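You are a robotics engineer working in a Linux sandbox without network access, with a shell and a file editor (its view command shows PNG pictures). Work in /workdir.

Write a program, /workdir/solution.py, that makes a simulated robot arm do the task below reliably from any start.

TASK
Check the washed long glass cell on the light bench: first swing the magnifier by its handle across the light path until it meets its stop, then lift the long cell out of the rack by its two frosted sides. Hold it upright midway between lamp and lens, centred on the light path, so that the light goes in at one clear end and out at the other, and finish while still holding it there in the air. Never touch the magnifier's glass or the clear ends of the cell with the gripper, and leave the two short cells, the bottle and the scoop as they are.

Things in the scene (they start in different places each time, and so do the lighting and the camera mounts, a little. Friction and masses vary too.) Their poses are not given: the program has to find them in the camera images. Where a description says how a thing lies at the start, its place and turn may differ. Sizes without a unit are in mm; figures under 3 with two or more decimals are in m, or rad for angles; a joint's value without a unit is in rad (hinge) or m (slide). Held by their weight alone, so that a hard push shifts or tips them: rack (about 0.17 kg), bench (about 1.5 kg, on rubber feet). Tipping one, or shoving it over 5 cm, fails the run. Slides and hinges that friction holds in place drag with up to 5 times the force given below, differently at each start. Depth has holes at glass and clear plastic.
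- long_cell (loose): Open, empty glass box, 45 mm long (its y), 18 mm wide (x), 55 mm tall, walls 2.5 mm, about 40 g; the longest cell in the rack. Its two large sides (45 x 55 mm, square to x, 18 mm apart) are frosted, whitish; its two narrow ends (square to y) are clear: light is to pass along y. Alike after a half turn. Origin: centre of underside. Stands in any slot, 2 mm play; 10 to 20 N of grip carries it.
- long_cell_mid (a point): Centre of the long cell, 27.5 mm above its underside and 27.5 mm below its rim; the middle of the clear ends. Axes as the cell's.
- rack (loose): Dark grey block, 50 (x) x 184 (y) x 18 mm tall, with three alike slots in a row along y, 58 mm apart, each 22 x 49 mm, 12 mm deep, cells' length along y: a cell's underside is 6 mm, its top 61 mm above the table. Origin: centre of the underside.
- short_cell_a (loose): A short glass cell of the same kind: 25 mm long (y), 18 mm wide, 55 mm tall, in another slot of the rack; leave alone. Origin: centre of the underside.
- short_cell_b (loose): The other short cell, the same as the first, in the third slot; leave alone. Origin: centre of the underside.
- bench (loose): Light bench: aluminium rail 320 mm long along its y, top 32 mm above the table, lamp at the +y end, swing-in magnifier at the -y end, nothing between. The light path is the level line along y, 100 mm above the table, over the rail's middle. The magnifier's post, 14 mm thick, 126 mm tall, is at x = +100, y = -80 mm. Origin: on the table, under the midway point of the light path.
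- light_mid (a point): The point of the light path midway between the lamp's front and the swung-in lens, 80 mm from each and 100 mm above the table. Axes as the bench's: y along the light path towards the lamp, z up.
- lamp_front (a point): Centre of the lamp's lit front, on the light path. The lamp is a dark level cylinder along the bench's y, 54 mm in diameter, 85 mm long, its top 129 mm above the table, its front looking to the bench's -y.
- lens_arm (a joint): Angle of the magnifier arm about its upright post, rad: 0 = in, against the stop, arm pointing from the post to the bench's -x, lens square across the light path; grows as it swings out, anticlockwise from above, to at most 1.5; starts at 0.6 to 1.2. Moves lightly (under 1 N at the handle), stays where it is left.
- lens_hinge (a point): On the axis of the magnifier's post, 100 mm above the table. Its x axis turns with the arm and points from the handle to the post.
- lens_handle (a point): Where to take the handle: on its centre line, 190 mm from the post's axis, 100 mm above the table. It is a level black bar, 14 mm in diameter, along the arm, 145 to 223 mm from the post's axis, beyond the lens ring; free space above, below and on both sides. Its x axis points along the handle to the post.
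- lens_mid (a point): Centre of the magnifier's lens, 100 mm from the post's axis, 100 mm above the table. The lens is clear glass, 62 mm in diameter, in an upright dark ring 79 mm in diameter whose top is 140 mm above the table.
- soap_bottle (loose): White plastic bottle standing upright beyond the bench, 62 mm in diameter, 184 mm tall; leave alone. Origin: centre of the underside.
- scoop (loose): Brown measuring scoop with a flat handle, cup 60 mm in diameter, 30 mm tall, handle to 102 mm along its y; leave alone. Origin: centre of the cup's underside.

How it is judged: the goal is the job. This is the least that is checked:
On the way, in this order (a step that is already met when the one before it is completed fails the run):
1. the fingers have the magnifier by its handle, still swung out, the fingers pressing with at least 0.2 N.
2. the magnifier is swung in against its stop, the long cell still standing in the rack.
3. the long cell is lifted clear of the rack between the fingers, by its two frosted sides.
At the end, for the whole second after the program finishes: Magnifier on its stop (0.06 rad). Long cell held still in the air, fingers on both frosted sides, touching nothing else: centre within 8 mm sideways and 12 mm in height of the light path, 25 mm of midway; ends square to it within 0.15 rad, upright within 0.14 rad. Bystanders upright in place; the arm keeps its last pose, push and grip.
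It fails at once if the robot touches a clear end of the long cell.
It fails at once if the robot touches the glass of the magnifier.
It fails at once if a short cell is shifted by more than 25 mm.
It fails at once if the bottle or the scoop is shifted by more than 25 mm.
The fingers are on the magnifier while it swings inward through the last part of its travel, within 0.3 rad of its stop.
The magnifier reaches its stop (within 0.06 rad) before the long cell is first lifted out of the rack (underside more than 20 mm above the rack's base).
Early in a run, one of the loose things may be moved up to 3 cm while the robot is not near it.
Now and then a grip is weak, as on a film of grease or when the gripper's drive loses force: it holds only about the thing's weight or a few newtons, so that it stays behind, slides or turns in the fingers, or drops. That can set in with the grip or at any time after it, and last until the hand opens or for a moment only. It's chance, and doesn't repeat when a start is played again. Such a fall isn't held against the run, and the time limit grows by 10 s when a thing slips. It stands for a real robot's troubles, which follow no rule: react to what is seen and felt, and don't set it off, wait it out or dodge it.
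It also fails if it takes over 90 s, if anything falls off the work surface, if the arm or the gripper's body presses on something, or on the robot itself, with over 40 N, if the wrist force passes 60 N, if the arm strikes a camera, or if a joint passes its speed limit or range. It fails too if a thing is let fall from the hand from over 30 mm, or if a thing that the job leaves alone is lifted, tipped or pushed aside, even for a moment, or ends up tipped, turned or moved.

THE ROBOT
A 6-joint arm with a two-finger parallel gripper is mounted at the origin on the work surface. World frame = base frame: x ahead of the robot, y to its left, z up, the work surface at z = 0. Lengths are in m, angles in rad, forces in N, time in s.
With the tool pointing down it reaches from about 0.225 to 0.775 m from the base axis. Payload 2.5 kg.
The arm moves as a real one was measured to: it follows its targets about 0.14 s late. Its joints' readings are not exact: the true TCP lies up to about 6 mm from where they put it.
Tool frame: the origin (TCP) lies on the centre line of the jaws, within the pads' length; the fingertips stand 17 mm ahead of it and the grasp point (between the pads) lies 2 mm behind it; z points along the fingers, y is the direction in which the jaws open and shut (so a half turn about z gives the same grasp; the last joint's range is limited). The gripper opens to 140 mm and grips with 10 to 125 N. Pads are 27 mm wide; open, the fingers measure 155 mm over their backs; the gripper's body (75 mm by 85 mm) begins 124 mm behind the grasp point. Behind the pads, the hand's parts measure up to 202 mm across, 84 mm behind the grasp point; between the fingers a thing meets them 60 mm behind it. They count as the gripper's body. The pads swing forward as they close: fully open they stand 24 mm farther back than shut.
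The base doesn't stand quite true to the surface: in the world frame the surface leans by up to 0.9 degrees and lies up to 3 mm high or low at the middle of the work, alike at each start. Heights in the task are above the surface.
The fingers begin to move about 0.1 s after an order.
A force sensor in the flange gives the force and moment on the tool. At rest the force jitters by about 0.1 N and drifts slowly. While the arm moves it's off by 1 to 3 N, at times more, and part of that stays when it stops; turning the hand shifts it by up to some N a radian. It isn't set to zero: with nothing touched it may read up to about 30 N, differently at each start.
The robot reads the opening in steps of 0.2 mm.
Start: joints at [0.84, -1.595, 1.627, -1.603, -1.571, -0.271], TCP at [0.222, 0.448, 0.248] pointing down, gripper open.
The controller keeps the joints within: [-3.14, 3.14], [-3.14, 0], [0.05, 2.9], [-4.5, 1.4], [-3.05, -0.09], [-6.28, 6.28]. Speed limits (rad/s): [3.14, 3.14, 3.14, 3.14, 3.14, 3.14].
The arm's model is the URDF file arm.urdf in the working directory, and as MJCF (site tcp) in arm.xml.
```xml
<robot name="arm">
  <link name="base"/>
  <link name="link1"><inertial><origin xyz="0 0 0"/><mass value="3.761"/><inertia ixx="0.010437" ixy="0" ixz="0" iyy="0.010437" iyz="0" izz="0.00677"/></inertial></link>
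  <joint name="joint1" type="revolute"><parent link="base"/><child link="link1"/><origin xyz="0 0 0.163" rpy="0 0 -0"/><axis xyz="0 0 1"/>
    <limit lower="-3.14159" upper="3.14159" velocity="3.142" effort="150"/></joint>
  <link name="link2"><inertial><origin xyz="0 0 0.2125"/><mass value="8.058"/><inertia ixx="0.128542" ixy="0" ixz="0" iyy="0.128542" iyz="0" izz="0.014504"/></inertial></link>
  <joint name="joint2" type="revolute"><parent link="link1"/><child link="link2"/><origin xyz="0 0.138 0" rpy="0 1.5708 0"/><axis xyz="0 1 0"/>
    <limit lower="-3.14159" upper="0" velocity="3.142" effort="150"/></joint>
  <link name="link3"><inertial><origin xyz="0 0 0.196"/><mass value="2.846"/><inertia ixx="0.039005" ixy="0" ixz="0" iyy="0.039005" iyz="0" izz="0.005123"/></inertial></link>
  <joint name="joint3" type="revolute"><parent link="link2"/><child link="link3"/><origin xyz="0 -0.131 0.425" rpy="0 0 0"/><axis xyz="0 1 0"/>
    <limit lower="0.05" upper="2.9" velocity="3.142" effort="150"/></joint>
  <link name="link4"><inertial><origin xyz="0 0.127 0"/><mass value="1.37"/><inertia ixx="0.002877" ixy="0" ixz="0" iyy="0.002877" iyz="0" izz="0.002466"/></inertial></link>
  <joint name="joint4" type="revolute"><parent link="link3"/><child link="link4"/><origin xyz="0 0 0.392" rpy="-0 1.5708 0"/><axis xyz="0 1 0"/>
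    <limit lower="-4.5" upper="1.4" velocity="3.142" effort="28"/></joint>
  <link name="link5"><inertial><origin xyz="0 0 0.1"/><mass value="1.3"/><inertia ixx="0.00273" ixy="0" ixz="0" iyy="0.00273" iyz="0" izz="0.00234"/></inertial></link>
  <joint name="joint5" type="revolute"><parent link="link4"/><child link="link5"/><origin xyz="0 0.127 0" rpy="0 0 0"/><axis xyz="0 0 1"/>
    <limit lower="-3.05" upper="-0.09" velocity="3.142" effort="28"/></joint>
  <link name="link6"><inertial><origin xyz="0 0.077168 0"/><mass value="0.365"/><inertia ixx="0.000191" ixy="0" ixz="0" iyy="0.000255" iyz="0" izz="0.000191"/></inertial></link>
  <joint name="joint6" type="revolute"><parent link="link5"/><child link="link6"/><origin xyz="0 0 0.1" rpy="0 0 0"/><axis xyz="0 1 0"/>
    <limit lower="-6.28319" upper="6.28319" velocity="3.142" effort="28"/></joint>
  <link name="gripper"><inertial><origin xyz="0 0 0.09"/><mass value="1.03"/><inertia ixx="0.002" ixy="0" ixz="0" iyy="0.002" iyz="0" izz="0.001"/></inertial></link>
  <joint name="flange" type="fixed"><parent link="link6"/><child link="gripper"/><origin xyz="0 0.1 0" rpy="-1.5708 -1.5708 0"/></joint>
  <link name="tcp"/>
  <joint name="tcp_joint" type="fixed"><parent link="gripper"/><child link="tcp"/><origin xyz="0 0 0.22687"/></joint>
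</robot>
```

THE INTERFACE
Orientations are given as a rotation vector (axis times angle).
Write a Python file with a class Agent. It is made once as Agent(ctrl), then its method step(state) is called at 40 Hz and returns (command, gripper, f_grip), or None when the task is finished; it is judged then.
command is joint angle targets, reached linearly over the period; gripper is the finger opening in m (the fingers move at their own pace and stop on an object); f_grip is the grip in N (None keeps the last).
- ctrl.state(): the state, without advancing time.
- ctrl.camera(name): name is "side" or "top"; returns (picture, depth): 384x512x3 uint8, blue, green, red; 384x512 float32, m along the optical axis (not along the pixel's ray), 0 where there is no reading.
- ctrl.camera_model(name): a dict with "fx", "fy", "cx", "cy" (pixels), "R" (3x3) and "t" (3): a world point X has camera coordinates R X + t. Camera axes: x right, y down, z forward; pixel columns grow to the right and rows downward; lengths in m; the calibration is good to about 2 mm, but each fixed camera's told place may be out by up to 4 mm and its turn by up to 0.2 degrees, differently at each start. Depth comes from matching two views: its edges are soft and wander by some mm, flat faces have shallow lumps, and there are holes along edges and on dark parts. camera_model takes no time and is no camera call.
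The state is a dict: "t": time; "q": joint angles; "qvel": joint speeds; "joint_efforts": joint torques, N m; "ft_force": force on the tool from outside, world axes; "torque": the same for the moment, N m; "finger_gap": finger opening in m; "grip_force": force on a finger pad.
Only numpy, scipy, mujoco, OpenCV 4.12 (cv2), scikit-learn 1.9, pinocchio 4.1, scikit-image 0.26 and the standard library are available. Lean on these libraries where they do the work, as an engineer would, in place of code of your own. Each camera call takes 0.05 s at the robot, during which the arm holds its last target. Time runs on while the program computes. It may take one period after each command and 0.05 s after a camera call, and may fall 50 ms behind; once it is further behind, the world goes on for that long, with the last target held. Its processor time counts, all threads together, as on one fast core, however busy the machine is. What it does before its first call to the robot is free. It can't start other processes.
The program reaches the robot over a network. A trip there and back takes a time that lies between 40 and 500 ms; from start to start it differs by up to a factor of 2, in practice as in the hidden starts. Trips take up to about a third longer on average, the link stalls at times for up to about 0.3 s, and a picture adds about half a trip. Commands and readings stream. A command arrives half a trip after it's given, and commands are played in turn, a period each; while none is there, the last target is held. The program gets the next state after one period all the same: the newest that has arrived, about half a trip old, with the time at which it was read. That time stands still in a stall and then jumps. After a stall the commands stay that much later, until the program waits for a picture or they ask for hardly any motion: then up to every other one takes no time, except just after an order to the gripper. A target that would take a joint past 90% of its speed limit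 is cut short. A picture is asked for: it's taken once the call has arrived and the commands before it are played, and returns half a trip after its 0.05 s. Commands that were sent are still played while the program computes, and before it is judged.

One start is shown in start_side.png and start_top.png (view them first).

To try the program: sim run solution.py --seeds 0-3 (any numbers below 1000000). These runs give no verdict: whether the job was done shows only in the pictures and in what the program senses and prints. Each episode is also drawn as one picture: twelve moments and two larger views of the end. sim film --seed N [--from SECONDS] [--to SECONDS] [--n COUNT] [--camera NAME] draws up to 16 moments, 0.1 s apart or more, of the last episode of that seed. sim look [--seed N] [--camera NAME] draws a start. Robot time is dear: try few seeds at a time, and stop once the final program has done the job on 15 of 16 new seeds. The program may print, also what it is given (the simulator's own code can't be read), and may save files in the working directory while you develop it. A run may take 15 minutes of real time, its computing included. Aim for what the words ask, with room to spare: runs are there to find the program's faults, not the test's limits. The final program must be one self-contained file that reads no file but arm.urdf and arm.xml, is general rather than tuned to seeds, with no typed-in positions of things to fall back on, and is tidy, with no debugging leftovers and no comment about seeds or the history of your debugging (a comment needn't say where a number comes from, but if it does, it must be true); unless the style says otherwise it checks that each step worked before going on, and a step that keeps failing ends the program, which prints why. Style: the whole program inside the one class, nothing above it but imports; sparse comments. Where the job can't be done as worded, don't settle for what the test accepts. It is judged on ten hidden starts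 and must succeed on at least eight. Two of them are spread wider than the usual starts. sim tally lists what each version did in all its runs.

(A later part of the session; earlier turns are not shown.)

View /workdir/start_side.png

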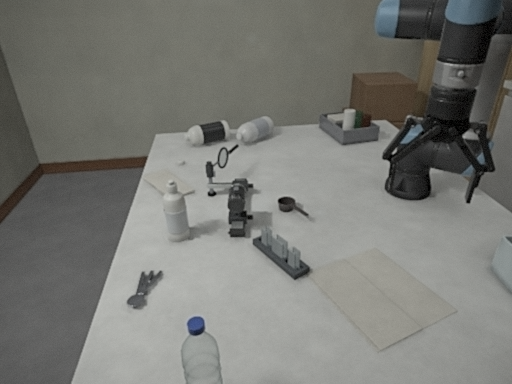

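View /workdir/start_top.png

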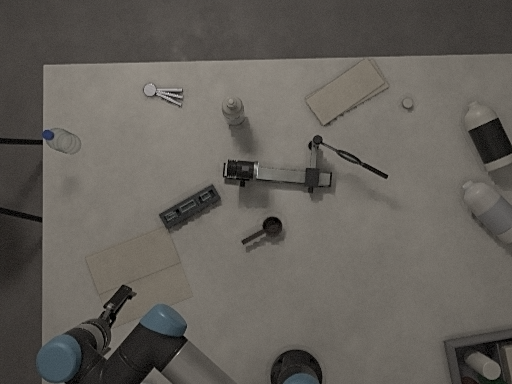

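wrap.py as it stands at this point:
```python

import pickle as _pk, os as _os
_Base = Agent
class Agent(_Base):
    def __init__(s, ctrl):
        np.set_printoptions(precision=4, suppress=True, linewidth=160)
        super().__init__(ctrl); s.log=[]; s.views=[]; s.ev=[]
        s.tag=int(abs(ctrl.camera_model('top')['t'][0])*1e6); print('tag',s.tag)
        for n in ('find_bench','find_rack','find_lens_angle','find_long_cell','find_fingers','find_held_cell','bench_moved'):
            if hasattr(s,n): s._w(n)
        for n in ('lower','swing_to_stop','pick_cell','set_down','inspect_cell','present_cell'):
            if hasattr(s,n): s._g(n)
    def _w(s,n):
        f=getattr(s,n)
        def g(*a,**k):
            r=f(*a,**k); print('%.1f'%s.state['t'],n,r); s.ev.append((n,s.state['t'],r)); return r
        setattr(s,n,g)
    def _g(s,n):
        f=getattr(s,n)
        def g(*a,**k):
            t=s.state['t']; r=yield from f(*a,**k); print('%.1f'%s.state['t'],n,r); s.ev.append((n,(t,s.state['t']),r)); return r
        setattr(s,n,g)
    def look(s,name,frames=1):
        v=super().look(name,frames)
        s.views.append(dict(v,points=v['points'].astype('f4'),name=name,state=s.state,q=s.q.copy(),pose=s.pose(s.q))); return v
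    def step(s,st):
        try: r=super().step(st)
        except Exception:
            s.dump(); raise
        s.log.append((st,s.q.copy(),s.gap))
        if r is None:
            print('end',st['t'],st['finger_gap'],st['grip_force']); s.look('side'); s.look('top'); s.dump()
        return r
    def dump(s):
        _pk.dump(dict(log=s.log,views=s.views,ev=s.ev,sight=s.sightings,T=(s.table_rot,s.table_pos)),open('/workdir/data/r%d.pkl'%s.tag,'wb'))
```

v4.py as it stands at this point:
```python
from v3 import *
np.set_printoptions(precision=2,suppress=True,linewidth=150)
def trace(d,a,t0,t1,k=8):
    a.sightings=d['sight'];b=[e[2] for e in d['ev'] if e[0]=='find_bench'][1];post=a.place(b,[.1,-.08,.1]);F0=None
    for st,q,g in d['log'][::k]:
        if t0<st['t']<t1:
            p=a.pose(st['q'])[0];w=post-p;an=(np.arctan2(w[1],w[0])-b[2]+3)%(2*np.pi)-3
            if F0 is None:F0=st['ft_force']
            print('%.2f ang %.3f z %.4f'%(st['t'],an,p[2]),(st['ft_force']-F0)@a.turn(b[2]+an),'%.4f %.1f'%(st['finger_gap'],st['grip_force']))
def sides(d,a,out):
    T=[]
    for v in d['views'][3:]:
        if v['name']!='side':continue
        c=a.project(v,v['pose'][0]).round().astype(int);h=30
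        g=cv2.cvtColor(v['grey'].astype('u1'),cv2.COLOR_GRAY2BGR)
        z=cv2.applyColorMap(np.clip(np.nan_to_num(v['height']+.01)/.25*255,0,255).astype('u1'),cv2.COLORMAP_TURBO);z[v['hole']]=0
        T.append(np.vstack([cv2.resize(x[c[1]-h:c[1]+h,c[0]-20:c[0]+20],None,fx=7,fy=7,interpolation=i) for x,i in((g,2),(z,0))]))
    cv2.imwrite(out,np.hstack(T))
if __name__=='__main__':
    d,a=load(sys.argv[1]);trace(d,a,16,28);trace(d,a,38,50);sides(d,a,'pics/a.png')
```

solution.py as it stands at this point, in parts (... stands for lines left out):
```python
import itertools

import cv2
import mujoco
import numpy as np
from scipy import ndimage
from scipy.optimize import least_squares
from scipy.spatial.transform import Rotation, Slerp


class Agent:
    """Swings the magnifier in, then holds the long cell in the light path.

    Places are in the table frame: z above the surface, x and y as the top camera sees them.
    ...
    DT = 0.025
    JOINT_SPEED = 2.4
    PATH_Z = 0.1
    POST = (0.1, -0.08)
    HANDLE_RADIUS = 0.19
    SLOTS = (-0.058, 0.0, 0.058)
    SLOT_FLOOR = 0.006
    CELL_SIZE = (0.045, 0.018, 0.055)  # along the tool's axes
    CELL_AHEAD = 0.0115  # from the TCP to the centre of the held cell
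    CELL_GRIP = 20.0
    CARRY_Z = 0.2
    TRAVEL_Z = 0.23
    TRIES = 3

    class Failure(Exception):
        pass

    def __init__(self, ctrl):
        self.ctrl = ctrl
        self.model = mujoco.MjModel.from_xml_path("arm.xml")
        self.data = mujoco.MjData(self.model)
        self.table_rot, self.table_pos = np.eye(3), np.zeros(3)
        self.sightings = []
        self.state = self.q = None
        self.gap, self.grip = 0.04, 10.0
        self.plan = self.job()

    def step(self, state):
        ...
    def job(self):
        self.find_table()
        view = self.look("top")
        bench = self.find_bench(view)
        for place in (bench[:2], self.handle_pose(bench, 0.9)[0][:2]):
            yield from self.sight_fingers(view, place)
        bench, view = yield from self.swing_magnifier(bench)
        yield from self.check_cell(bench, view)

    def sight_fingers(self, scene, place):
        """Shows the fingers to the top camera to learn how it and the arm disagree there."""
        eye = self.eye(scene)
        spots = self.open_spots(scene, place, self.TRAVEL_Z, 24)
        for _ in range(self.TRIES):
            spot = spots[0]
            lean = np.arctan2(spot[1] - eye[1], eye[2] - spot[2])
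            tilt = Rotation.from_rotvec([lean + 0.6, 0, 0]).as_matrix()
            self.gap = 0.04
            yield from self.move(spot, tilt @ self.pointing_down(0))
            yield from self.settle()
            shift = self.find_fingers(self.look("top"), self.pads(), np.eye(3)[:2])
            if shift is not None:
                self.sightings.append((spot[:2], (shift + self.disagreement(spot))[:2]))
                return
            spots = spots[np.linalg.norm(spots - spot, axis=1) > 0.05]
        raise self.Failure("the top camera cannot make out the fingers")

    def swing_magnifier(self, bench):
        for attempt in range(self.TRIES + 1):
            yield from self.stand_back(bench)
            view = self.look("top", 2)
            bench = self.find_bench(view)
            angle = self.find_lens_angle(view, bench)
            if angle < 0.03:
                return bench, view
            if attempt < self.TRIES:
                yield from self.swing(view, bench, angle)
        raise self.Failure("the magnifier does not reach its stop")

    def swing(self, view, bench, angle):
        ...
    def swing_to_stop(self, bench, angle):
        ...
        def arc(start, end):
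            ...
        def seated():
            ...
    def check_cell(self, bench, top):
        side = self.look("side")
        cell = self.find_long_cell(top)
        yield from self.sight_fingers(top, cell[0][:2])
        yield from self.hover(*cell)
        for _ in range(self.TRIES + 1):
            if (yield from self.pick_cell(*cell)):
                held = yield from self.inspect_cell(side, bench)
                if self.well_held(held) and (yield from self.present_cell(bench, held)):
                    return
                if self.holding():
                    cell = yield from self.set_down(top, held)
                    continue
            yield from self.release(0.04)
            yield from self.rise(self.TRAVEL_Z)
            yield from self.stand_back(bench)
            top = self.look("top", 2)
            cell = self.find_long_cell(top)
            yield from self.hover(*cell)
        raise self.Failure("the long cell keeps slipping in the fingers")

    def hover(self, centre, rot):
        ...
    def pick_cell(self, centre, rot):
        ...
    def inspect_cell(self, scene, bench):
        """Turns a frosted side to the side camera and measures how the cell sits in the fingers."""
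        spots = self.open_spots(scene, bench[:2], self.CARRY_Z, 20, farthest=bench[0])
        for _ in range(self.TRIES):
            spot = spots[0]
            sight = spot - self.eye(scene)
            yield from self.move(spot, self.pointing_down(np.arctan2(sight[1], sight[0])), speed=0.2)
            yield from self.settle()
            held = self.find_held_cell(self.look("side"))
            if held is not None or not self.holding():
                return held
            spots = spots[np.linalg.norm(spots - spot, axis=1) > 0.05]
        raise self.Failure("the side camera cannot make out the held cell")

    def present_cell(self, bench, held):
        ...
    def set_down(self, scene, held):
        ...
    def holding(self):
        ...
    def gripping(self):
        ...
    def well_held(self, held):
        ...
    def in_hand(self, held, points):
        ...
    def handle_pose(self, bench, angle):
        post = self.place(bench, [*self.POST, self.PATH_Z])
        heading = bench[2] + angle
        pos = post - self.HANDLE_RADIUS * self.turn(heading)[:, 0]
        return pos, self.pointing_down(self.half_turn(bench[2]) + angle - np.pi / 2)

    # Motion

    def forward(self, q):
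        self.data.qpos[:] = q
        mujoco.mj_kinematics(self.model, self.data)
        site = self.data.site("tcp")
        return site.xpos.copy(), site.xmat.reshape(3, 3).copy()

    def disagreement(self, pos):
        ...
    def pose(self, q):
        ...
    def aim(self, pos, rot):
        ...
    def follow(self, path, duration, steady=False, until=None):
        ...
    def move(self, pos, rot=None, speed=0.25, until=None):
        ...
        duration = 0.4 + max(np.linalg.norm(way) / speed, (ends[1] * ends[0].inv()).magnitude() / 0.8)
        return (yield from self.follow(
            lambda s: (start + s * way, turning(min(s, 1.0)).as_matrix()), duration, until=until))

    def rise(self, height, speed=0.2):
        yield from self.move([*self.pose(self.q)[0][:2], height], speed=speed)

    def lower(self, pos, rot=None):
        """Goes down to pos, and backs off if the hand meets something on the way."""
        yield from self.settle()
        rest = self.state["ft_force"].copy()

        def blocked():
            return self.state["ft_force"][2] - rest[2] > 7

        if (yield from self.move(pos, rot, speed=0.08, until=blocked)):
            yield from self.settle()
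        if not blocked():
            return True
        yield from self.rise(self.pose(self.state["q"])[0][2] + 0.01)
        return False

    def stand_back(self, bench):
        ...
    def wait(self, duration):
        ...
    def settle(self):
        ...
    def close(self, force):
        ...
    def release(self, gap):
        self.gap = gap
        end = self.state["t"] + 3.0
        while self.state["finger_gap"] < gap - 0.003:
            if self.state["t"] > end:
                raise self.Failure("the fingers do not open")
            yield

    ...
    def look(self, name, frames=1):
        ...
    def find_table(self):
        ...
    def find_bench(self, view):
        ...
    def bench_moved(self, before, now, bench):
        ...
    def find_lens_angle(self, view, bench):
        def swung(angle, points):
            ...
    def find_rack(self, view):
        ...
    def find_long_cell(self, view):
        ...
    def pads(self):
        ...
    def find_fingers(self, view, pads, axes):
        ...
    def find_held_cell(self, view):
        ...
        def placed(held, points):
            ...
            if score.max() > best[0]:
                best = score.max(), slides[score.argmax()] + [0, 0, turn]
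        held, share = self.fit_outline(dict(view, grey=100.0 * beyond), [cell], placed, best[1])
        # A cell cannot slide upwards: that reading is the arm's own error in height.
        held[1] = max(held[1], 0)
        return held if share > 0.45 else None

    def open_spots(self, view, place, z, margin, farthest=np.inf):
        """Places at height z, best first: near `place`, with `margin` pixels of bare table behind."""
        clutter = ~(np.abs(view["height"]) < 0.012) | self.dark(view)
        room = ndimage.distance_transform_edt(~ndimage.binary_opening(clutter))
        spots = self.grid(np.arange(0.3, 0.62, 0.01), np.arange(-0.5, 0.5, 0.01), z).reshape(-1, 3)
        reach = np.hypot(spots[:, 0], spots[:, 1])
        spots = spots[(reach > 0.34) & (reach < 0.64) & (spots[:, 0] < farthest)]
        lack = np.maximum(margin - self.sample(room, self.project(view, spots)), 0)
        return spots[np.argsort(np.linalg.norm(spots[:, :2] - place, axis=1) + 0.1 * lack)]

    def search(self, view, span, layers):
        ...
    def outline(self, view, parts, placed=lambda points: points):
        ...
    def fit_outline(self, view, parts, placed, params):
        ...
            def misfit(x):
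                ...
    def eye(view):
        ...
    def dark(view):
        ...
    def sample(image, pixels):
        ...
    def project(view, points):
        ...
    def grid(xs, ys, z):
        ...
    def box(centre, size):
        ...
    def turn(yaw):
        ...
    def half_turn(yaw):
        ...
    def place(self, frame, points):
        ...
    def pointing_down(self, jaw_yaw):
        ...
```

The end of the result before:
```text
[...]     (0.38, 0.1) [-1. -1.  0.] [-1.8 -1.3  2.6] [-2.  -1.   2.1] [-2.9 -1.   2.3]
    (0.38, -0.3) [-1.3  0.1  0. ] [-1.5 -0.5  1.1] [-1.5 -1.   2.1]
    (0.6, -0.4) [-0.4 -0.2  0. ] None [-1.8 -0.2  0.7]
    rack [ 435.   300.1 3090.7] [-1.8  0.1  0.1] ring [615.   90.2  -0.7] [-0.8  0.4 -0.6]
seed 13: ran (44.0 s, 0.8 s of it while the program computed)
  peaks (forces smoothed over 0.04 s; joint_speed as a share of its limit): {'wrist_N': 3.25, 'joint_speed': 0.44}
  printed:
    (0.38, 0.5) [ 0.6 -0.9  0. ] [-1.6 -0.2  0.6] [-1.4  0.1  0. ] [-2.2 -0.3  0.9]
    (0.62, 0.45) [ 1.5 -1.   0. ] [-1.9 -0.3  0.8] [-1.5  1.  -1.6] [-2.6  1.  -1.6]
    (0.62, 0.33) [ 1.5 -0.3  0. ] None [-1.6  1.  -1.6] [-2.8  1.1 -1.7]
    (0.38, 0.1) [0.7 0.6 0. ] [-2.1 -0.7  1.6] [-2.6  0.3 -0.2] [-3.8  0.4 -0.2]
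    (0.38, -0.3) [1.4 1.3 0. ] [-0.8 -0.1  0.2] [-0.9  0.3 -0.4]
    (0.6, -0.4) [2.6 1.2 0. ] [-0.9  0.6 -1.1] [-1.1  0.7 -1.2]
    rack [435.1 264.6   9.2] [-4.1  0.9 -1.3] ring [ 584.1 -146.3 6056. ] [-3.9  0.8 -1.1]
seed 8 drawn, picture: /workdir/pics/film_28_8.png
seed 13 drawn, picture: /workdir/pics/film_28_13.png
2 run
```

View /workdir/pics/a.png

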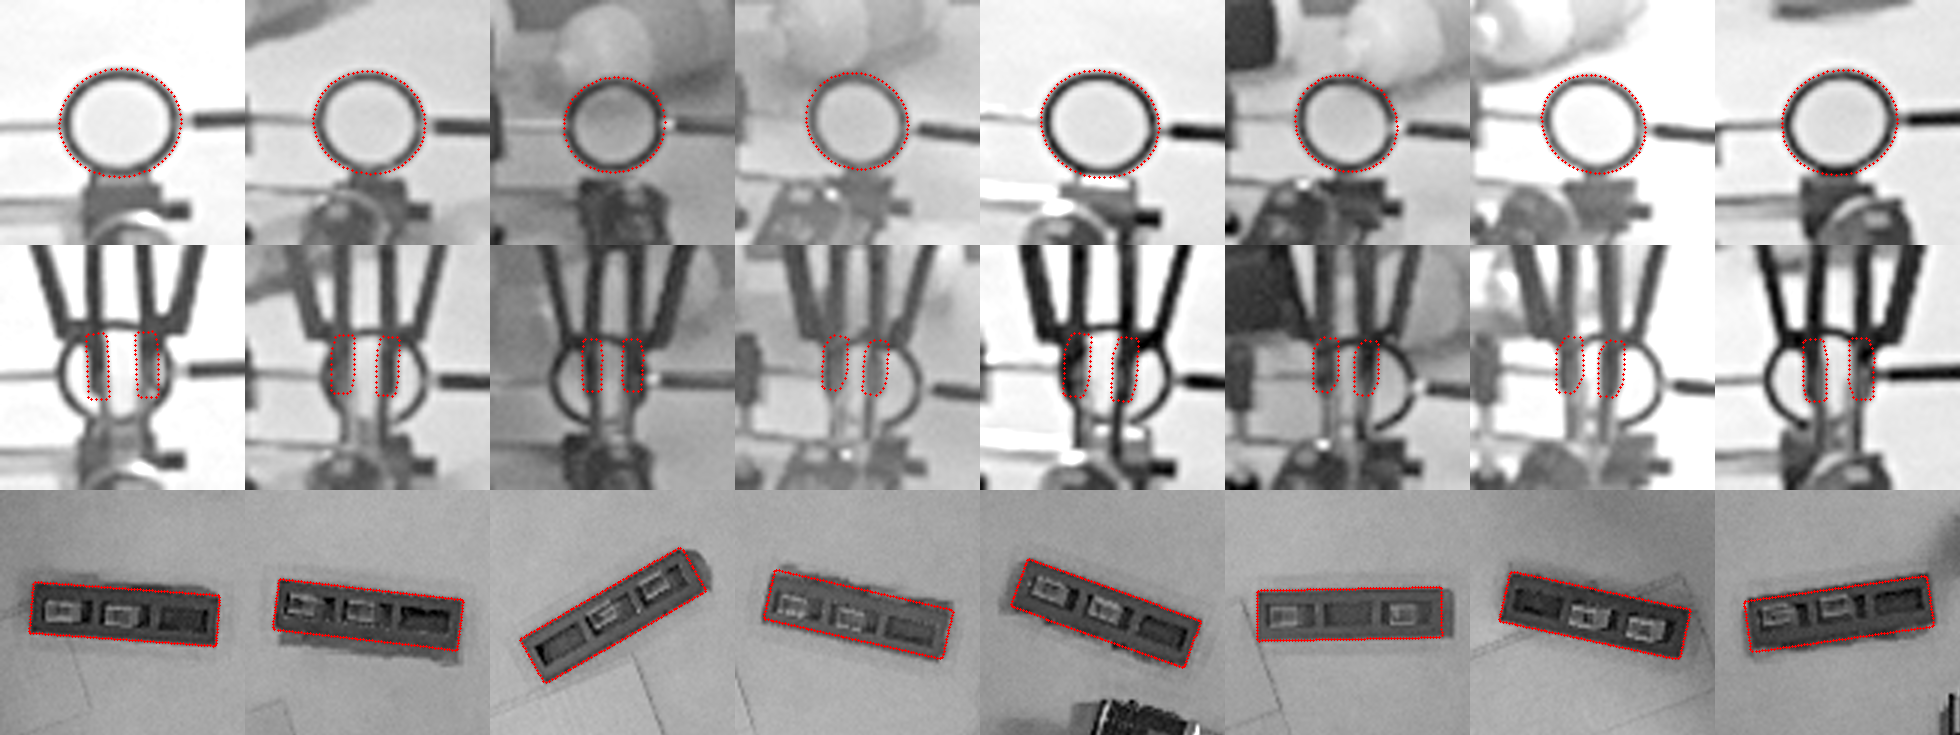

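```bash
cd /workdir; python - <<'E'
s=open('solution.py').read()
def between(a,b,new):
    global s
    i=s.index(a);j=s.index(b,i);s=s[:i]+new+s[j:]
def rep(a,b):
    global s
    assert a in s,a
    s=s.replace(a,b)
rep("    CARRY_Z = 0.2\n    TRAVEL_Z = 0.23\n","    TRAVEL_Z = 0.235\n")
s=s.replace("CARRY_Z","TRAVEL_Z")
rep("        self.sightings = []\n","        self.sightings = []\n        self.correction = np.zeros((4, 3))\n")
rep("self.sight_fingers(view, place)","self.calibrate(view, place, self.TRAVEL_Z)")
rep("self.sight_fingers(top, cell[0][:2])","self.calibrate(top, cell[0][:2], 0.1)")
between("    def sight_fingers","    def swing_magnifier",'''    def calibrate(self, scene, place, height):
        """Shows the fingers to the top camera, down to `height`, to learn how it and the arm disagree."""
        spots = self.open_spots(scene, place, height, 24)
        for _ in range(self.TRIES):
            spot = spots[0]
            ray = self.eye(scene) - spot
            above = spot + ray * (self.TRAVEL_Z - height) / ray[2]
            tilt = Rotation.from_rotvec([0.6 - np.arctan2(ray[1], ray[2]), 0, 0]).as_matrix()
            yield from self.move(above, tilt @ self.pointing_down(0))
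            yield from self.settle()
            seen = self.sight_fingers()
            if seen and height < self.TRAVEL_Z:
                seen = (yield from self.lower(spot, speed=0.15)) and self.sight_fingers()
                yield from self.move(above)
            if seen:
                return
            spots = spots[np.linalg.norm(spots - spot, axis=1) > 0.05]
        raise self.Failure("the top camera cannot make out the fingers")

    def sight_fingers(self):
        """Refits the correction, a linear field, to one more sighting of the fingers."""
        shift = self.find_fingers(self.look("top"), self.pads(), np.eye(3)[:2])
        if shift is None:
            return False
        pos = self.reckoned(self.q)[0]
        self.sightings.append((np.append(pos, 1), self.pose(self.q)[0] + shift - pos))
        terms, shifts = map(np.array, zip(*self.sightings))
        damping = np.diag([0.08, 0.08, 0.025, 0]) ** 2
        self.correction = np.linalg.solve(terms.T @ terms + damping, terms.T @ shifts)
        return True

''')
between("    def forward","    def aim",'''    def reckoned(self, q):
        self.data.qpos[:] = q
        mujoco.mj_kinematics(self.model, self.data)
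        site = self.data.site("tcp")
        return self.table_rot.T @ (site.xpos - self.table_pos), self.table_rot.T @ site.xmat.reshape(3, 3)

    def pose(self, q):
        pos, rot = self.reckoned(q)
        return pos + np.append(pos, 1) @ self.correction, rot

''')
rep("def lower(self, pos, rot=None):","def lower(self, pos, rot=None, speed=0.09):")
rep("speed=0.08, until","speed, until")
rep(", 20, farthest=bench[0])",", 20)")
rep("margin, farthest=np.inf):","margin):")
rep('''        spots = spots[(reach > 0.34) & (reach < 0.64) & (spots[:, 0] < farthest)]
''','''        spots = spots[(reach > 0.34) & (reach < 0.66)]
        tall = ndimage.binary_opening((view["height"] > max(z - 0.04, 0.07)) & (view["height"] < 0.19))
        if tall.any():
            spots = spots[KDTree(view["points"][tall][:, :2]).query(spots[:, :2])[0] > 0.17]
        if not len(spots):
            raise self.Failure("there is no free room for the hand")
''')
rep("from scipy.spatial.transform","from scipy.spatial import KDTree\nfrom scipy.spatial.transform")
rep("yield from self.rise(self.TRAVEL_Z, speed=0.1)","yield from self.rise(self.TRAVEL_Z, speed=0.11)")
open('solution.py','w').write(s)
E
sed -i "s/sight=s.sightings/sight=s.correction/" wrap.py; sed -i "s/a.sightings=d\['sight'\]/a.correction=d['sight']/" ev.py v4.py
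sed -i "s/r=f(\*a,\*\*k); print('%.1f'%s.state\['t'\],n,r)/r=f(*a,**k); print('%.1f'%s.state['t'],n,r[0] if type(r) is tuple else r)/" wrap.py
rm data/r*.pkl; cat solution.py wrap.py > dev.py; sim run dev.py --seeds 11,12,14,15,16,17 | grep -v -e drawn -e 'lower True' -e printed; python ev.py
```

```text
seed 11: stopped at 55.37 s: the program stopped with an error, or used up its computing time (55.37 s, 2.13 s of it while the program computed)
  peaks (forces smoothed over 0.04 s; joint_speed as a share of its limit): {'wrist_N': 4.93, 'joint_speed': 0.53}
    Traceback (most recent call last):
      File "/workdir/dev.py", line 616, in step
        print('end',st['t'],st['finger_gap'],st['grip_force']); s.look('side'); s.look('top'); s.dump()
                                                                                               ~~~~~~^^
      File "/workdir/dev.py", line 619, in dump
        _pk.dump(dict(log=s.log,views=s.views,ev=s.ev,sight=s.correction,T=(s.table_rot,s.table_pos)),open('/workdir/data/r%d.pkl'%s.tag,'wb'))
        ~~~~~~~~^^^^^^^^^^^^^^^^^^^^^^^^^^^^^^^^^^^^^^^^^^^^^^^^^^^^^^^^^^^^^^^^^^^^^^^^^^^^^^^^^^^^^^^^^^^^^^^^^^^^^^^^^^^^^^^^^^^^^^^^^^^^^^^
    OSError: [Errno 27] File too large
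    tag 98026
    0.0 find_bench [ 0.5145 -0.1332  5.9534]
    5.1 find_fingers [-0.0048 -0.0007  0.    ]
    7.7 find_fingers [0.0004 0.0012 0.    ]
    10.4 find_bench [ 0.506  -0.1076  5.9563]
    10.4 find_lens_angle 0.9357334492914565
    13.3 bench_moved False
    24.5 swing_to_stop None
    28.7 find_bench [ 0.5048 -0.1047  5.9327]
    28.7 find_lens_angle 0.006716848306928117
    28.7 find_rack [0.4046 0.4618 2.9249]
    28.7 find_long_cell [0.417  0.5184 0.0335]
    33.6 find_fingers [-0.0018 -0.0014  0.    ]
    35.8 find_fingers [-0.0012  0.      0.    ]
    45.9 pick_cell True
    48.7 find_fingers [ 0.0078 -0.0004 -0.0006]
    48.7 find_held_cell [-0.0022  0.      0.0061]
    48.7 inspect_cell [-0.0022  0.      0.0061]
    54.5 present_cell True
    end 54.475 0.017384 18.540282547473907
seed 12: stopped at 49.03 s: the program stopped with an error, or used up its computing time (49.03 s, 2.1 s of it while the program computed)
  peaks (forces smoothed over 0.04 s; joint_speed as a share of its limit): {'wrist_N': 5.28, 'joint_speed': 0.54}
    Traceback (most recent call last):
      File "/workdir/dev.py", line 616, in step
        print('end',st['t'],st['finger_gap'],st['grip_force']); s.look('side'); s.look('top'); s.dump()
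                                                                                               ~~~~~~^^
      File "/workdir/dev.py", line 619, in dump
        _pk.dump(dict(log=s.log,views=s.views,ev=s.ev,sight=s.correction,T=(s.table_rot,s.table_pos)),open('/workdir/data/r%d.pkl'%s.tag,'wb'))
        ~~~~~~~~^^^^^^^^^^^^^^^^^^^^^^^^^^^^^^^^^^^^^^^^^^^^^^^^^^^^^^^^^^^^^^^^^^^^^^^^^^^^^^^^^^^^^^^^^^^^^^^^^^^^^^^^^^^^^^^^^^^^^^^^^^^^^^^
    OSError: [Errno 27] File too large
    tag 71808
    0.0 find_bench [0.4582 0.064  6.0032]
    4.2 find_fingers [0.0001 0.0024 0.    ]
    6.6 find_fingers [-0.0006  0.0019  0.    ]
    8.6 find_bench [0.4454 0.073  6.0012]
    8.6 find_lens_angle 1.1852409394105232
    11.2 bench_moved False
    21.8 swing_to_stop None
    25.8 find_bench [0.4439 0.0749 5.9836]
    25.8 find_lens_angle 0.018944506218927046
    25.8 find_rack [0.6021 0.2412 2.8209]
    25.8 find_long_cell [0.5838 0.1861 0.0335]
    29.9 find_fingers [ 0.0002 -0.0017  0.    ]
    32.0 find_fingers [-0.0008  0.0006  0.    ]
    40.6 pick_cell True
    43.0 find_fingers [ 0.0002  0.0007 -0.0012]
    43.0 find_held_cell [-0.0015  0.      0.0175]
    43.0 inspect_cell [-0.0015  0.      0.0175]
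    48.3 present_cell True
    end 48.3083 0.017384 20.340975522994995
seed 14: stopped at 52.21 s: the program stopped with an error, or used up its computing time (52.21 s, 2.1 s of it while the program computed)
  peaks (forces smoothed over 0.04 s; joint_speed as a share of its limit): {'wrist_N': 5.57, 'joint_speed': 0.48}
    Traceback (most recent call last):
      File "/workdir/dev.py", line 616, in step
        print('end',st['t'],st['finger_gap'],st['grip_force']); s.look('side'); s.look('top'); s.dump()
                                                                                               ~~~~~~^^
      File "/workdir/dev.py", line 619, in dump
        _pk.dump(dict(log=s.log,views=s.views,ev=s.ev,sight=s.correction,T=(s.table_rot,s.table_pos)),open('/workdir/data/r%d.pkl'%s.tag,'wb'))
        ~~~~~~~~^^^^^^^^^^^^^^^^^^^^^^^^^^^^^^^^^^^^^^^^^^^^^^^^^^^^^^^^^^^^^^^^^^^^^^^^^^^^^^^^^^^^^^^^^^^^^^^^^^^^^^^^^^^^^^^^^^^^^^^^^^^^^^^
    OSError: [Errno 27] File too large
    tag 62420
    0.0 find_bench [0.4922 0.0182 0.0326]
    4.4 find_fingers [-0.0032  0.0032  0.    ]
    6.7 find_fingers [0.0003 0.0005 0.    ]
    9.1 find_bench [0.5132 0.0128 0.0369]
    9.1 find_lens_angle 1.145259787968775
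    12.2 bench_moved False
    23.4 swing_to_stop None
    27.1 find_bench [0.5108 0.0143 0.0193]
    27.1 find_lens_angle 0.010190215687658773
    27.1 find_rack [0.612  0.3097 0.1893]
    27.1 find_long_cell [0.6229 0.2527 0.0335]
    31.3 find_fingers [-0.0007 -0.0016  0.    ]
    33.4 find_fingers [-0.0011 -0.0004  0.    ]
    42.0 pick_cell True
    45.3 find_fingers [ 0.0036  0.0002 -0.0009]
    45.3 find_held_cell [-0.0025  0.     -0.0141]
    45.3 inspect_cell [-0.0025  0.     -0.0141]
    51.4 present_cell True
    end 51.4083 0.017384 20.349845588207245
seed 15: stopped at 48.46 s: the program stopped with an error, or used up its computing time (48.46 s, 2.15 s of it while the program computed)
  peaks (forces smoothed over 0.04 s; joint_speed as a share of its limit): {'wrist_N': 5.06, 'joint_speed': 0.52}
    Traceback (most recent call last):
      File "/workdir/dev.py", line 616, in step
        print('end',st['t'],st['finger_gap'],st['grip_force']); s.look('side'); s.look('top'); s.dump()
                                                                                               ~~~~~~^^
      File "/workdir/dev.py", line 619, in dump
        _pk.dump(dict(log=s.log,views=s.views,ev=s.ev,sight=s.correction,T=(s.table_rot,s.table_pos)),open('/workdir/data/r%d.pkl'%s.tag,'wb'))
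        ~~~~~~~~^^^^^^^^^^^^^^^^^^^^^^^^^^^^^^^^^^^^^^^^^^^^^^^^^^^^^^^^^^^^^^^^^^^^^^^^^^^^^^^^^^^^^^^^^^^^^^^^^^^^^^^^^^^^^^^^^^^^^^^^^^^^^^^
    OSError: [Errno 27] File too large
    tag 89314
    0.0 find_bench [ 0.4932 -0.1236  5.9636]
    4.6 find_fingers [-0.0014  0.0031  0.    ]
    6.9 find_fingers [-0.0004  0.0008  0.    ]
    9.0 find_bench [ 0.5131 -0.1077  5.96  ]
    9.0 find_lens_angle 1.1524149566082305
    11.9 bench_moved False
    21.7 swing_to_stop None
    25.7 find_bench [ 0.5117 -0.1026  5.9328]
    25.7 find_lens_angle 0.017470162849118835
    25.7 find_rack [0.4734 0.2434 2.7809]
    25.7 find_long_cell [0.4529 0.1892 0.0335]
    29.3 find_fingers [-0.0015 -0.0015  0.    ]
    31.3 find_fingers [-0.0013  0.0005  0.    ]
    39.7 pick_cell True
    42.3 find_fingers [-0.0017  0.0015 -0.0026]
    42.3 find_held_cell [-0.0006  0.     -0.0092]
    42.3 inspect_cell [-0.0006  0.     -0.0092]
    47.8 present_cell True
    end 47.825 0.017384 20.299764275550842
seed 16: stopped at 53.70 s: the program stopped with an error, or used up its computing time (53.7 s, 2.03 s of it while the program computed)
  peaks (forces smoothed over 0.04 s; joint_speed as a share of its limit): {'wrist_N': 5.33, 'joint_speed': 0.52}
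    Traceback (most recent call last):
      File "/workdir/dev.py", line 616, in step
        print('end',st['t'],st['finger_gap'],st['grip_force']); s.look('side'); s.look('top'); s.dump()
                                                                                               ~~~~~~^^
      File "/workdir/dev.py", line 619, in dump
        _pk.dump(dict(log=s.log,views=s.views,ev=s.ev,sight=s.correction,T=(s.table_rot,s.table_pos)),open('/workdir/data/r%d.pkl'%s.tag,'wb'))
        ~~~~~~~~^^^^^^^^^^^^^^^^^^^^^^^^^^^^^^^^^^^^^^^^^^^^^^^^^^^^^^^^^^^^^^^^^^^^^^^^^^^^^^^^^^^^^^^^^^^^^^^^^^^^^^^^^^^^^^^^^^^^^^^^^^^^^^^
    OSError: [Errno 27] File too large
    tag 103257
    0.0 find_bench [ 0.5265 -0.1646  6.0952]
    4.9 find_fingers [-0.0026 -0.0038  0.    ]
    7.5 find_fingers [-0.0008  0.0019  0.    ]
    10.0 find_bench [ 0.5192 -0.1816  6.0958]
    10.0 find_lens_angle 0.7885426736927071
    12.9 bench_moved False
    23.5 swing_to_stop None
    27.4 find_bench [ 0.5173 -0.1794  6.0788]
    27.4 find_lens_angle 0.0014892841240363042
    27.4 find_rack [0.4284 0.4219 0.7049]
    27.4 find_long_cell [0.4659 0.3777 0.0335]
    31.4 find_fingers [-0.0007 -0.0001  0.    ]
    33.5 find_fingers [-0.001  -0.0001  0.    ]
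    43.4 pick_cell True
    47.2 find_fingers [ 0.0037  0.0007 -0.0021]
    47.2 find_held_cell [0.0004 0.     0.0022]
    47.2 inspect_cell [0.0004 0.     0.0022]
    53.0 present_cell True
    end 52.9833 0.017384 21.622006595134735
seed 17: stopped at 53.23 s: the program stopped with an error, or used up its computing time (53.23 s, 2.08 s of it while the program computed)
  peaks (forces smoothed over 0.04 s; joint_speed as a share of its limit): {'wrist_N': 5.21, 'joint_speed': 0.49}
    Traceback (most recent call last):
      File "/workdir/dev.py", line 616, in step
        print('end',st['t'],st['finger_gap'],st['grip_force']); s.look('side'); s.look('top'); s.dump()
                                                                                               ~~~~~~^^
      File "/workdir/dev.py", line 619, in dump
        _pk.dump(dict(log=s.log,views=s.views,ev=s.ev,sight=s.correction,T=(s.table_rot,s.table_pos)),open('/workdir/data/r%d.pkl'%s.tag,'wb'))
        ~~~~~~~~^^^^^^^^^^^^^^^^^^^^^^^^^^^^^^^^^^^^^^^^^^^^^^^^^^^^^^^^^^^^^^^^^^^^^^^^^^^^^^^^^^^^^^^^^^^^^^^^^^^^^^^^^^^^^^^^^^^^^^^^^^^^^^^
    OSError: [Errno 27] File too large
    tag 91819
    0.0 find_bench [ 0.5178 -0.0459  6.1022]
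    4.7 find_fingers [-0.0051  0.0048  0.    ]
    7.2 find_fingers [0.0003 0.0017 0.    ]
    9.8 find_bench [ 0.5183 -0.0629  6.1016]
    9.8 find_lens_angle 0.9474395035161352
    12.8 bench_moved False
    23.9 swing_to_stop None
    27.9 find_bench [ 0.5171 -0.0599  6.0839]
    27.9 find_lens_angle 0.008202125805334201
    27.9 find_rack [0.5187 0.3757 0.0885]
    27.9 find_long_cell [0.5136 0.4334 0.0335]
    32.6 find_fingers [-0.0007 -0.0011  0.    ]
    34.7 find_fingers [-0.0009  0.0002  0.    ]
    43.4 pick_cell True
    46.6 find_fingers [ 0.0045 -0.0016  0.0024]
    46.6 find_held_cell [-0.0005  0.      0.014 ]
    46.6 inspect_cell [-0.0005  0.      0.014 ]
    52.5 present_cell True
    end 52.45 0.017384 21.097612380981445
6 run
Traceback (most recent call last):
  File "/workdir/ev.py", line 6, in <module>
    d,a=load(f[6:-4]);a.correction=d['sight'];S=[v for v in d['views'] if v['name']=='side'];T=[v for v in d['views'] if v['name']=='top']
        ~~~~^^^^^^^^^
  File "/workdir/v3.py", line 4, in load
    d=pickle.load(open(f'data/r{tag}.pkl','rb'));a=A(None);a.sh=[];a.table_rot,a.table_pos=d['T'];return d,a
_pickle.UnpicklingError: pickle data was truncated
```

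```bash
cd /workdir; python - <<'E'
s=open('solution.py').read()
a='''        self.gap = gap
        end = self.state["t"] + 3.0
'''
assert a in s
s=s.replace(a,'''        for self.gap in self.state["finger_gap"] + np.linspace(-0.002, 0.005, 20).clip(-self.state["finger_gap"]):
            yield
'''.replace('''for self.gap in self.state["finger_gap"] + np.linspace(-0.002, 0.005, 20).clip(-self.state["finger_gap"]):''','''width = self.state["finger_gap"]
        for self.gap in np.linspace(max(width - 0.002, 0), width + 0.005, 20):''')+a)
open('solution.py','w').write(s)
w=open('wrap.py').read()
w=w.replace("points=v['points'].astype('f4')","points=v['points'].astype('f2') if name=='side' else None,height=v['height'].astype('f2'),grey=v['grey'].astype('u1')")
open('wrap.py','w').write(w)
E
cat > f1.py <<'E'
_D=Agent
class Agent(_D):
    n=0
    def __init__(s,c):
        super().__init__(c); f=s.pick_cell
        def g(centre,rot):
            s.n+=1
            if s.n==1: return (yield from f(centre+[0,0,DZ],rot@Rotation.from_rotvec([0,TILT,0]).as_matrix()))
            return (yield from f(centre,rot))
        s.pick_cell=g
E
cat > f2.py <<'E'
_D=Agent
class Agent(_D):
    n=0;m=0
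    def rise(s,h,speed=.2):
        if speed==.11 and not s.n:
            s.n=1; yield from s.release(.021); yield from super().rise(.1); s.gap=0
        yield from super().rise(h,speed)
    def swing_to_stop(s,b,a):
        s.m+=1
        if s.m>1: return (yield from super().swing_to_stop(b,a))
        yield from s.follow(lambda u:s.handle_pose(b,a+u*(.15-a)),2.5); yield from s.settle()
E
rm -f data/r*.pkl
(cat solution.py wrap.py f1.py; echo "DZ,TILT=.014,.25") > d1.py; (cat solution.py wrap.py f1.py; echo "DZ,TILT=.018,-.1") > d3.py; cat solution.py wrap.py f2.py > d2.py
(sim run d1.py --seeds 12; sim run d3.py --seeds 11;sim run d2.py --seeds 14) | grep -v -e printed -e find_fingers; python ev.py
```

```text
seed 12: ran (69.66 s, 2.36 s of it while the program computed)
  peaks (forces smoothed over 0.04 s; joint_speed as a share of its limit): {'wrist_N': 31.84, 'joint_speed': 0.54}
    tag 71808
    0.0 find_bench [0.4582 0.064  6.0032]
    8.7 find_bench [0.4453 0.073  6.001 ]
    8.7 find_lens_angle 1.1856606189673964
    11.2 bench_moved False
    13.8 lower True
    21.9 swing_to_stop None
    26.4 find_bench [0.4439 0.0753 5.9829]
    26.4 find_lens_angle 0.020233758933312578
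    26.4 find_rack [0.602  0.2414 2.8205]
    26.4 find_long_cell [0.5837 0.1863 0.0335]
    32.5 lower True
    38.2 lower True
    42.4 pick_cell True
    44.8 find_held_cell [-0.0076  0.0081 -0.2667]
    44.8 inspect_cell [-0.0076  0.0081 -0.2667]
    51.2 lower True
    55.4 set_down (array([0.5   , 0.43  , 0.0275]), array([[ 0.,  1.,  0.],
           [ 1.,  0.,  0.],
           [ 0.,  0., -1.]]))
    56.6 lower True
    59.5 pick_cell True
    62.2 find_held_cell [0.0012 0.     0.0231]
    62.2 inspect_cell [0.0012 0.     0.0231]
    67.3 lower True
    67.6 present_cell True
    end 67.5917 0.017596 17.059861421585083
seed 12 drawn, picture: /workdir/pics/film_35_12.png
1 run
seed 11: ran (72.02 s, 2.33 s of it while the program computed)
  peaks (forces smoothed over 0.04 s; joint_speed as a share of its limit): {'wrist_N': 4.93, 'joint_speed': 0.53}
    tag 98026
    0.0 find_bench [ 0.5145 -0.1332  5.9534]
    10.4 find_bench [ 0.5059 -0.1076  5.9559]
    10.4 find_lens_angle 0.9364607672777343
    13.3 bench_moved False
    16.0 lower True
    24.5 swing_to_stop None
    29.2 find_bench [ 0.5045 -0.1046  5.9301]
    29.2 find_lens_angle 0.007087684921076678
    29.2 find_rack [0.4047 0.4618 2.9251]
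    29.2 find_long_cell [0.4171 0.5184 0.0335]
    36.2 lower True
    42.1 lower True
    44.8 pick_cell True
    47.7 find_held_cell [-0.0001  0.0163  0.1014]
    47.7 inspect_cell [-0.0001  0.0163  0.1014]
    54.4 lower True
    56.9 set_down (array([0.43  , 0.25  , 0.0275]), array([[ 0.,  1.,  0.],
           [ 1.,  0.,  0.],
           [ 0.,  0., -1.]]))
    58.0 lower True
    60.9 pick_cell True
    64.0 find_held_cell [-0.0001  0.     -0.0086]
    64.0 inspect_cell [-0.0001  0.     -0.0086]
    69.5 lower True
    69.8 present_cell True
    end 69.7833 0.017384 21.551828384399414
seed 11 drawn, picture: /workdir/pics/film_36_11.png
1 run
seed 14: ran (79.64 s, 2.95 s of it while the program computed)
  peaks (forces smoothed over 0.04 s; joint_speed as a share of its limit): {'wrist_N': 5.21, 'joint_speed': 0.48}
    tag 62420
    0.0 find_bench [0.4922 0.0182 0.0326]
    9.1 find_bench [0.513  0.0128 0.0375]
    9.1 find_lens_angle 1.145193493439106
    12.2 bench_moved False
    14.8 lower True
    18.5 swing_to_stop None
    22.5 find_bench [0.5115 0.0137 0.0217]
    22.5 find_lens_angle 0.16438208014042835
    25.3 bench_moved False
    28.0 lower True
    35.3 swing_to_stop None
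    39.5 find_bench [0.5116 0.0138 0.0212]
    39.5 find_lens_angle 0.008886755595556552
    39.5 find_rack [0.6119 0.3095 0.1887]
    39.5 find_long_cell [0.6228 0.2526 0.0335]
    45.8 lower True
    51.5 lower True
    55.2 pick_cell False
    59.1 find_rack [0.6121 0.3096 0.188 ]
    59.1 find_long_cell [0.6229 0.2526 0.0335]
    65.2 lower True
    68.0 pick_cell True
    71.4 find_held_cell [-0.0022  0.     -0.0097]
    71.4 inspect_cell [-0.0022  0.     -0.0097]
    77.2 lower True
    77.5 present_cell True
    end 77.4833 0.017384 22.048591375350952
seed 14 drawn, picture: /workdir/pics/film_37_14.png
1 run
71808 lateral mm (depth,grey) [-2.7] [-0.9] inspect-vs-ring (x,up) [-3.  -5.1] rack moved [-0.6  0.2 -3.9] minforce 17.1
98026 lateral mm (depth,grey) [-3.8] [-1.6] inspect-vs-ring (x,up) [-2.3 -0.4] rack moved [-1.5 -0.9  1.6] minforce 21.5
62420 lateral mm (depth,grey) [-1.] [-0.8] inspect-vs-ring (x,up) [-1.1 -2.9] rack moved [-0.9  0.8  3.5] minforce 22.0
```

```bash
cd /workdir; python - <<'E'
from v4 import *
d,a=load(71808);a.correction=d['sight']
for t0,t1 in((37,44),(50.5,56.5)):
  F0=None
  for st,q,g in d['log'][::8]:
    if t0<st['t']<t1:
        if F0 is None:F0=st['ft_force']
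        print('%.2f z %.4f'%(st['t'],a.pose(st['q'])[0][2]),st['ft_force']-F0,'%.4f %.1f'%(st['finger_gap'],st['grip_force']))
  print()
E
```

View /workdir/pics/film_35_12.png

```text
37.12 z 0.1098 [0. 0. 0.] 0.0500 0.0
37.33 z 0.1038 [ 0.86 -0.75  0.13] 0.0500 0.0
37.52 z 0.0880 [ 0.09  0.61 -0.12] 0.0500 0.0
37.73 z 0.0702 [-0.85 -0.44  0.01] 0.0500 0.0
37.92 z 0.0605 [ 0.02 -1.02 -1.38] 0.0500 0.0
38.12 z 0.0591 [-0.19 -0.21 -0.5 ] 0.0500 0.0
38.33 z 0.0590 [ 0.32 -0.36 -0.54] 0.0500 0.0
38.52 z 0.0590 [-0.49 -0.39 -0.56] 0.0339 0.0
38.73 z 0.0591 [ 0.06 -0.28 -0.03] 0.0170 21.6
38.92 z 0.0590 [-0.04 -0.57 -0.29] 0.0178 5.8
39.12 z 0.0590 [ 0.25 -0.77 -0.4 ] 0.0178 5.7
39.33 z 0.0591 [ 0.52 -1.14 -0.52] 0.0176 8.0
39.52 z 0.0590 [-0.46 -0.88 -0.25] 0.0206 0.0
39.73 z 0.0590 [-0.07 -0.86 -0.3 ] 0.0295 0.0
39.92 z 0.0590 [-0.3  -0.69 -0.52] 0.0301 0.0
40.12 z 0.0591 [-0.5  -1.01  0.74] 0.0172 21.1
40.33 z 0.0591 [-0.5  -1.05  0.39] 0.0172 21.1
40.52 z 0.0591 [-0.07 -0.76  0.52] 0.0172 21.1
40.72 z 0.0591 [-0.14 -0.83 -0.91] 0.0172 21.0
40.92 z 0.0620 [-0.72 -0.4  -1.69] 0.0172 21.0
41.12 z 0.0721 [-0.14 -1.08 -2.06] 0.0172 21.0
41.32 z 0.0918 [-0.65 -0.12 -1.09] 0.0172 21.0
41.52 z 0.1194 [-0.39 -1.65 -1.65] 0.0172 21.0
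41.72 z 0.1512 [ 0.17 -1.17 -0.54] 0.0172 21.0
41.92 z 0.1835 [ 1.44 -0.87 -2.05] 0.0172 21.0
42.12 z 0.2090 [-0.07  0.35 -2.67] 0.0172 21.0
42.33 z 0.2259 [-0.58 -0.41 -0.65] 0.0172 21.0
42.52 z 0.2333 [-0.85 -0.34 -1.04] 0.0172 21.0
42.73 z 0.2349 [-0.08 -0.69 -1.72] 0.0172 21.0
42.92 z 0.2349 [ 0.43 -0.96 -1.99] 0.0172 21.0
43.12 z 0.2349 [-0.45 -0.13 -0.91] 0.0172 21.0
43.32 z 0.2349 [-0.85 -1.02 -0.24] 0.0172 21.0
43.52 z 0.2349 [-1.06 -0.45 -1.62] 0.0172 21.0
43.73 z 0.2349 [-0.89  0.99 -0.81] 0.0172 21.0
43.92 z 0.2349 [ 0.26  1.34 -2.17] 0.0172 21.0

50.63 z 0.0778 [0. 0. 0.] 0.0172 21.0
50.83 z 0.0654 [-0.09  0.09 -0.49] 0.0172 21.0
51.03 z 0.0596 [ 0.18 -0.64 -1.23] 0.0172 21.0
51.23 z 0.0584 [ 0.05 -0.32 -1.06] 0.0172 21.0
51.43 z 0.0584 [ 0.1  -0.37 -1.07] 0.0172 21.0
51.63 z 0.0583 [-0.06 -0.31 -1.11] 0.0172 21.0
51.83 z 0.0576 [ 0.38 -0.57 -0.98] 0.0172 21.0
52.02 z 0.0558 [ 0.17 -0.47 -1.21] 0.0172 21.0
52.23 z 0.0533 [-1.58 -0.4   5.07] 0.0172 21.6
52.43 z 0.0528 [-2.46 -1.58 18.51] 0.0172 23.0
52.63 z 0.0525 [-5.19 -4.62 29.1 ] 0.0172 24.0
52.83 z 0.0525 [-5.34 -4.66 29.99] 0.0172 24.1
53.03 z 0.0525 [-5.62 -4.48 29.97] 0.0172 24.1
53.23 z 0.0525 [-5.73 -4.75 30.1 ] 0.0172 24.1
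53.42 z 0.0525 [-5.68 -4.58 30.02] 0.0172 24.1
53.63 z 0.0525 [-5.61 -4.54 30.27] 0.0172 24.1
53.83 z 0.0525 [-5.55 -4.78 30.21] 0.0172 24.1
54.03 z 0.0525 [-5.55 -4.84 29.92] 0.0172 24.1
54.23 z 0.0525 [-5.63 -4.8  30.15] 0.0172 24.1
54.43 z 0.0525 [-5.53 -4.49 30.27] 0.0172 24.1
54.63 z 0.0525 [-5.52 -4.85 29.73] 0.0172 24.1
54.83 z 0.0525 [-5.56 -4.48 30.23] 0.0172 24.1
55.02 z 0.0519 [0.79 0.08 1.58] 0.0180 0.4
55.23 z 0.0495 [-0.22 -0.75 -0.64] 0.0210 0.0
55.43 z 0.0494 [-0.3  -0.79 -0.62] 0.0399 0.0
55.63 z 0.0494 [-0.4  -0.85 -0.38] 0.0401 0.0
55.83 z 0.0485 [-0.72 -0.48 -0.33] 0.0401 0.0
56.03 z 0.0446 [ 1.04 -0.22 -0.16] 0.0401 0.0
56.23 z 0.0404 [-0.   -0.09 -0.13] 0.0401 0.0
56.43 z 0.0390 [-0.5  -0.43 -0.57] 0.0401 0.0
```

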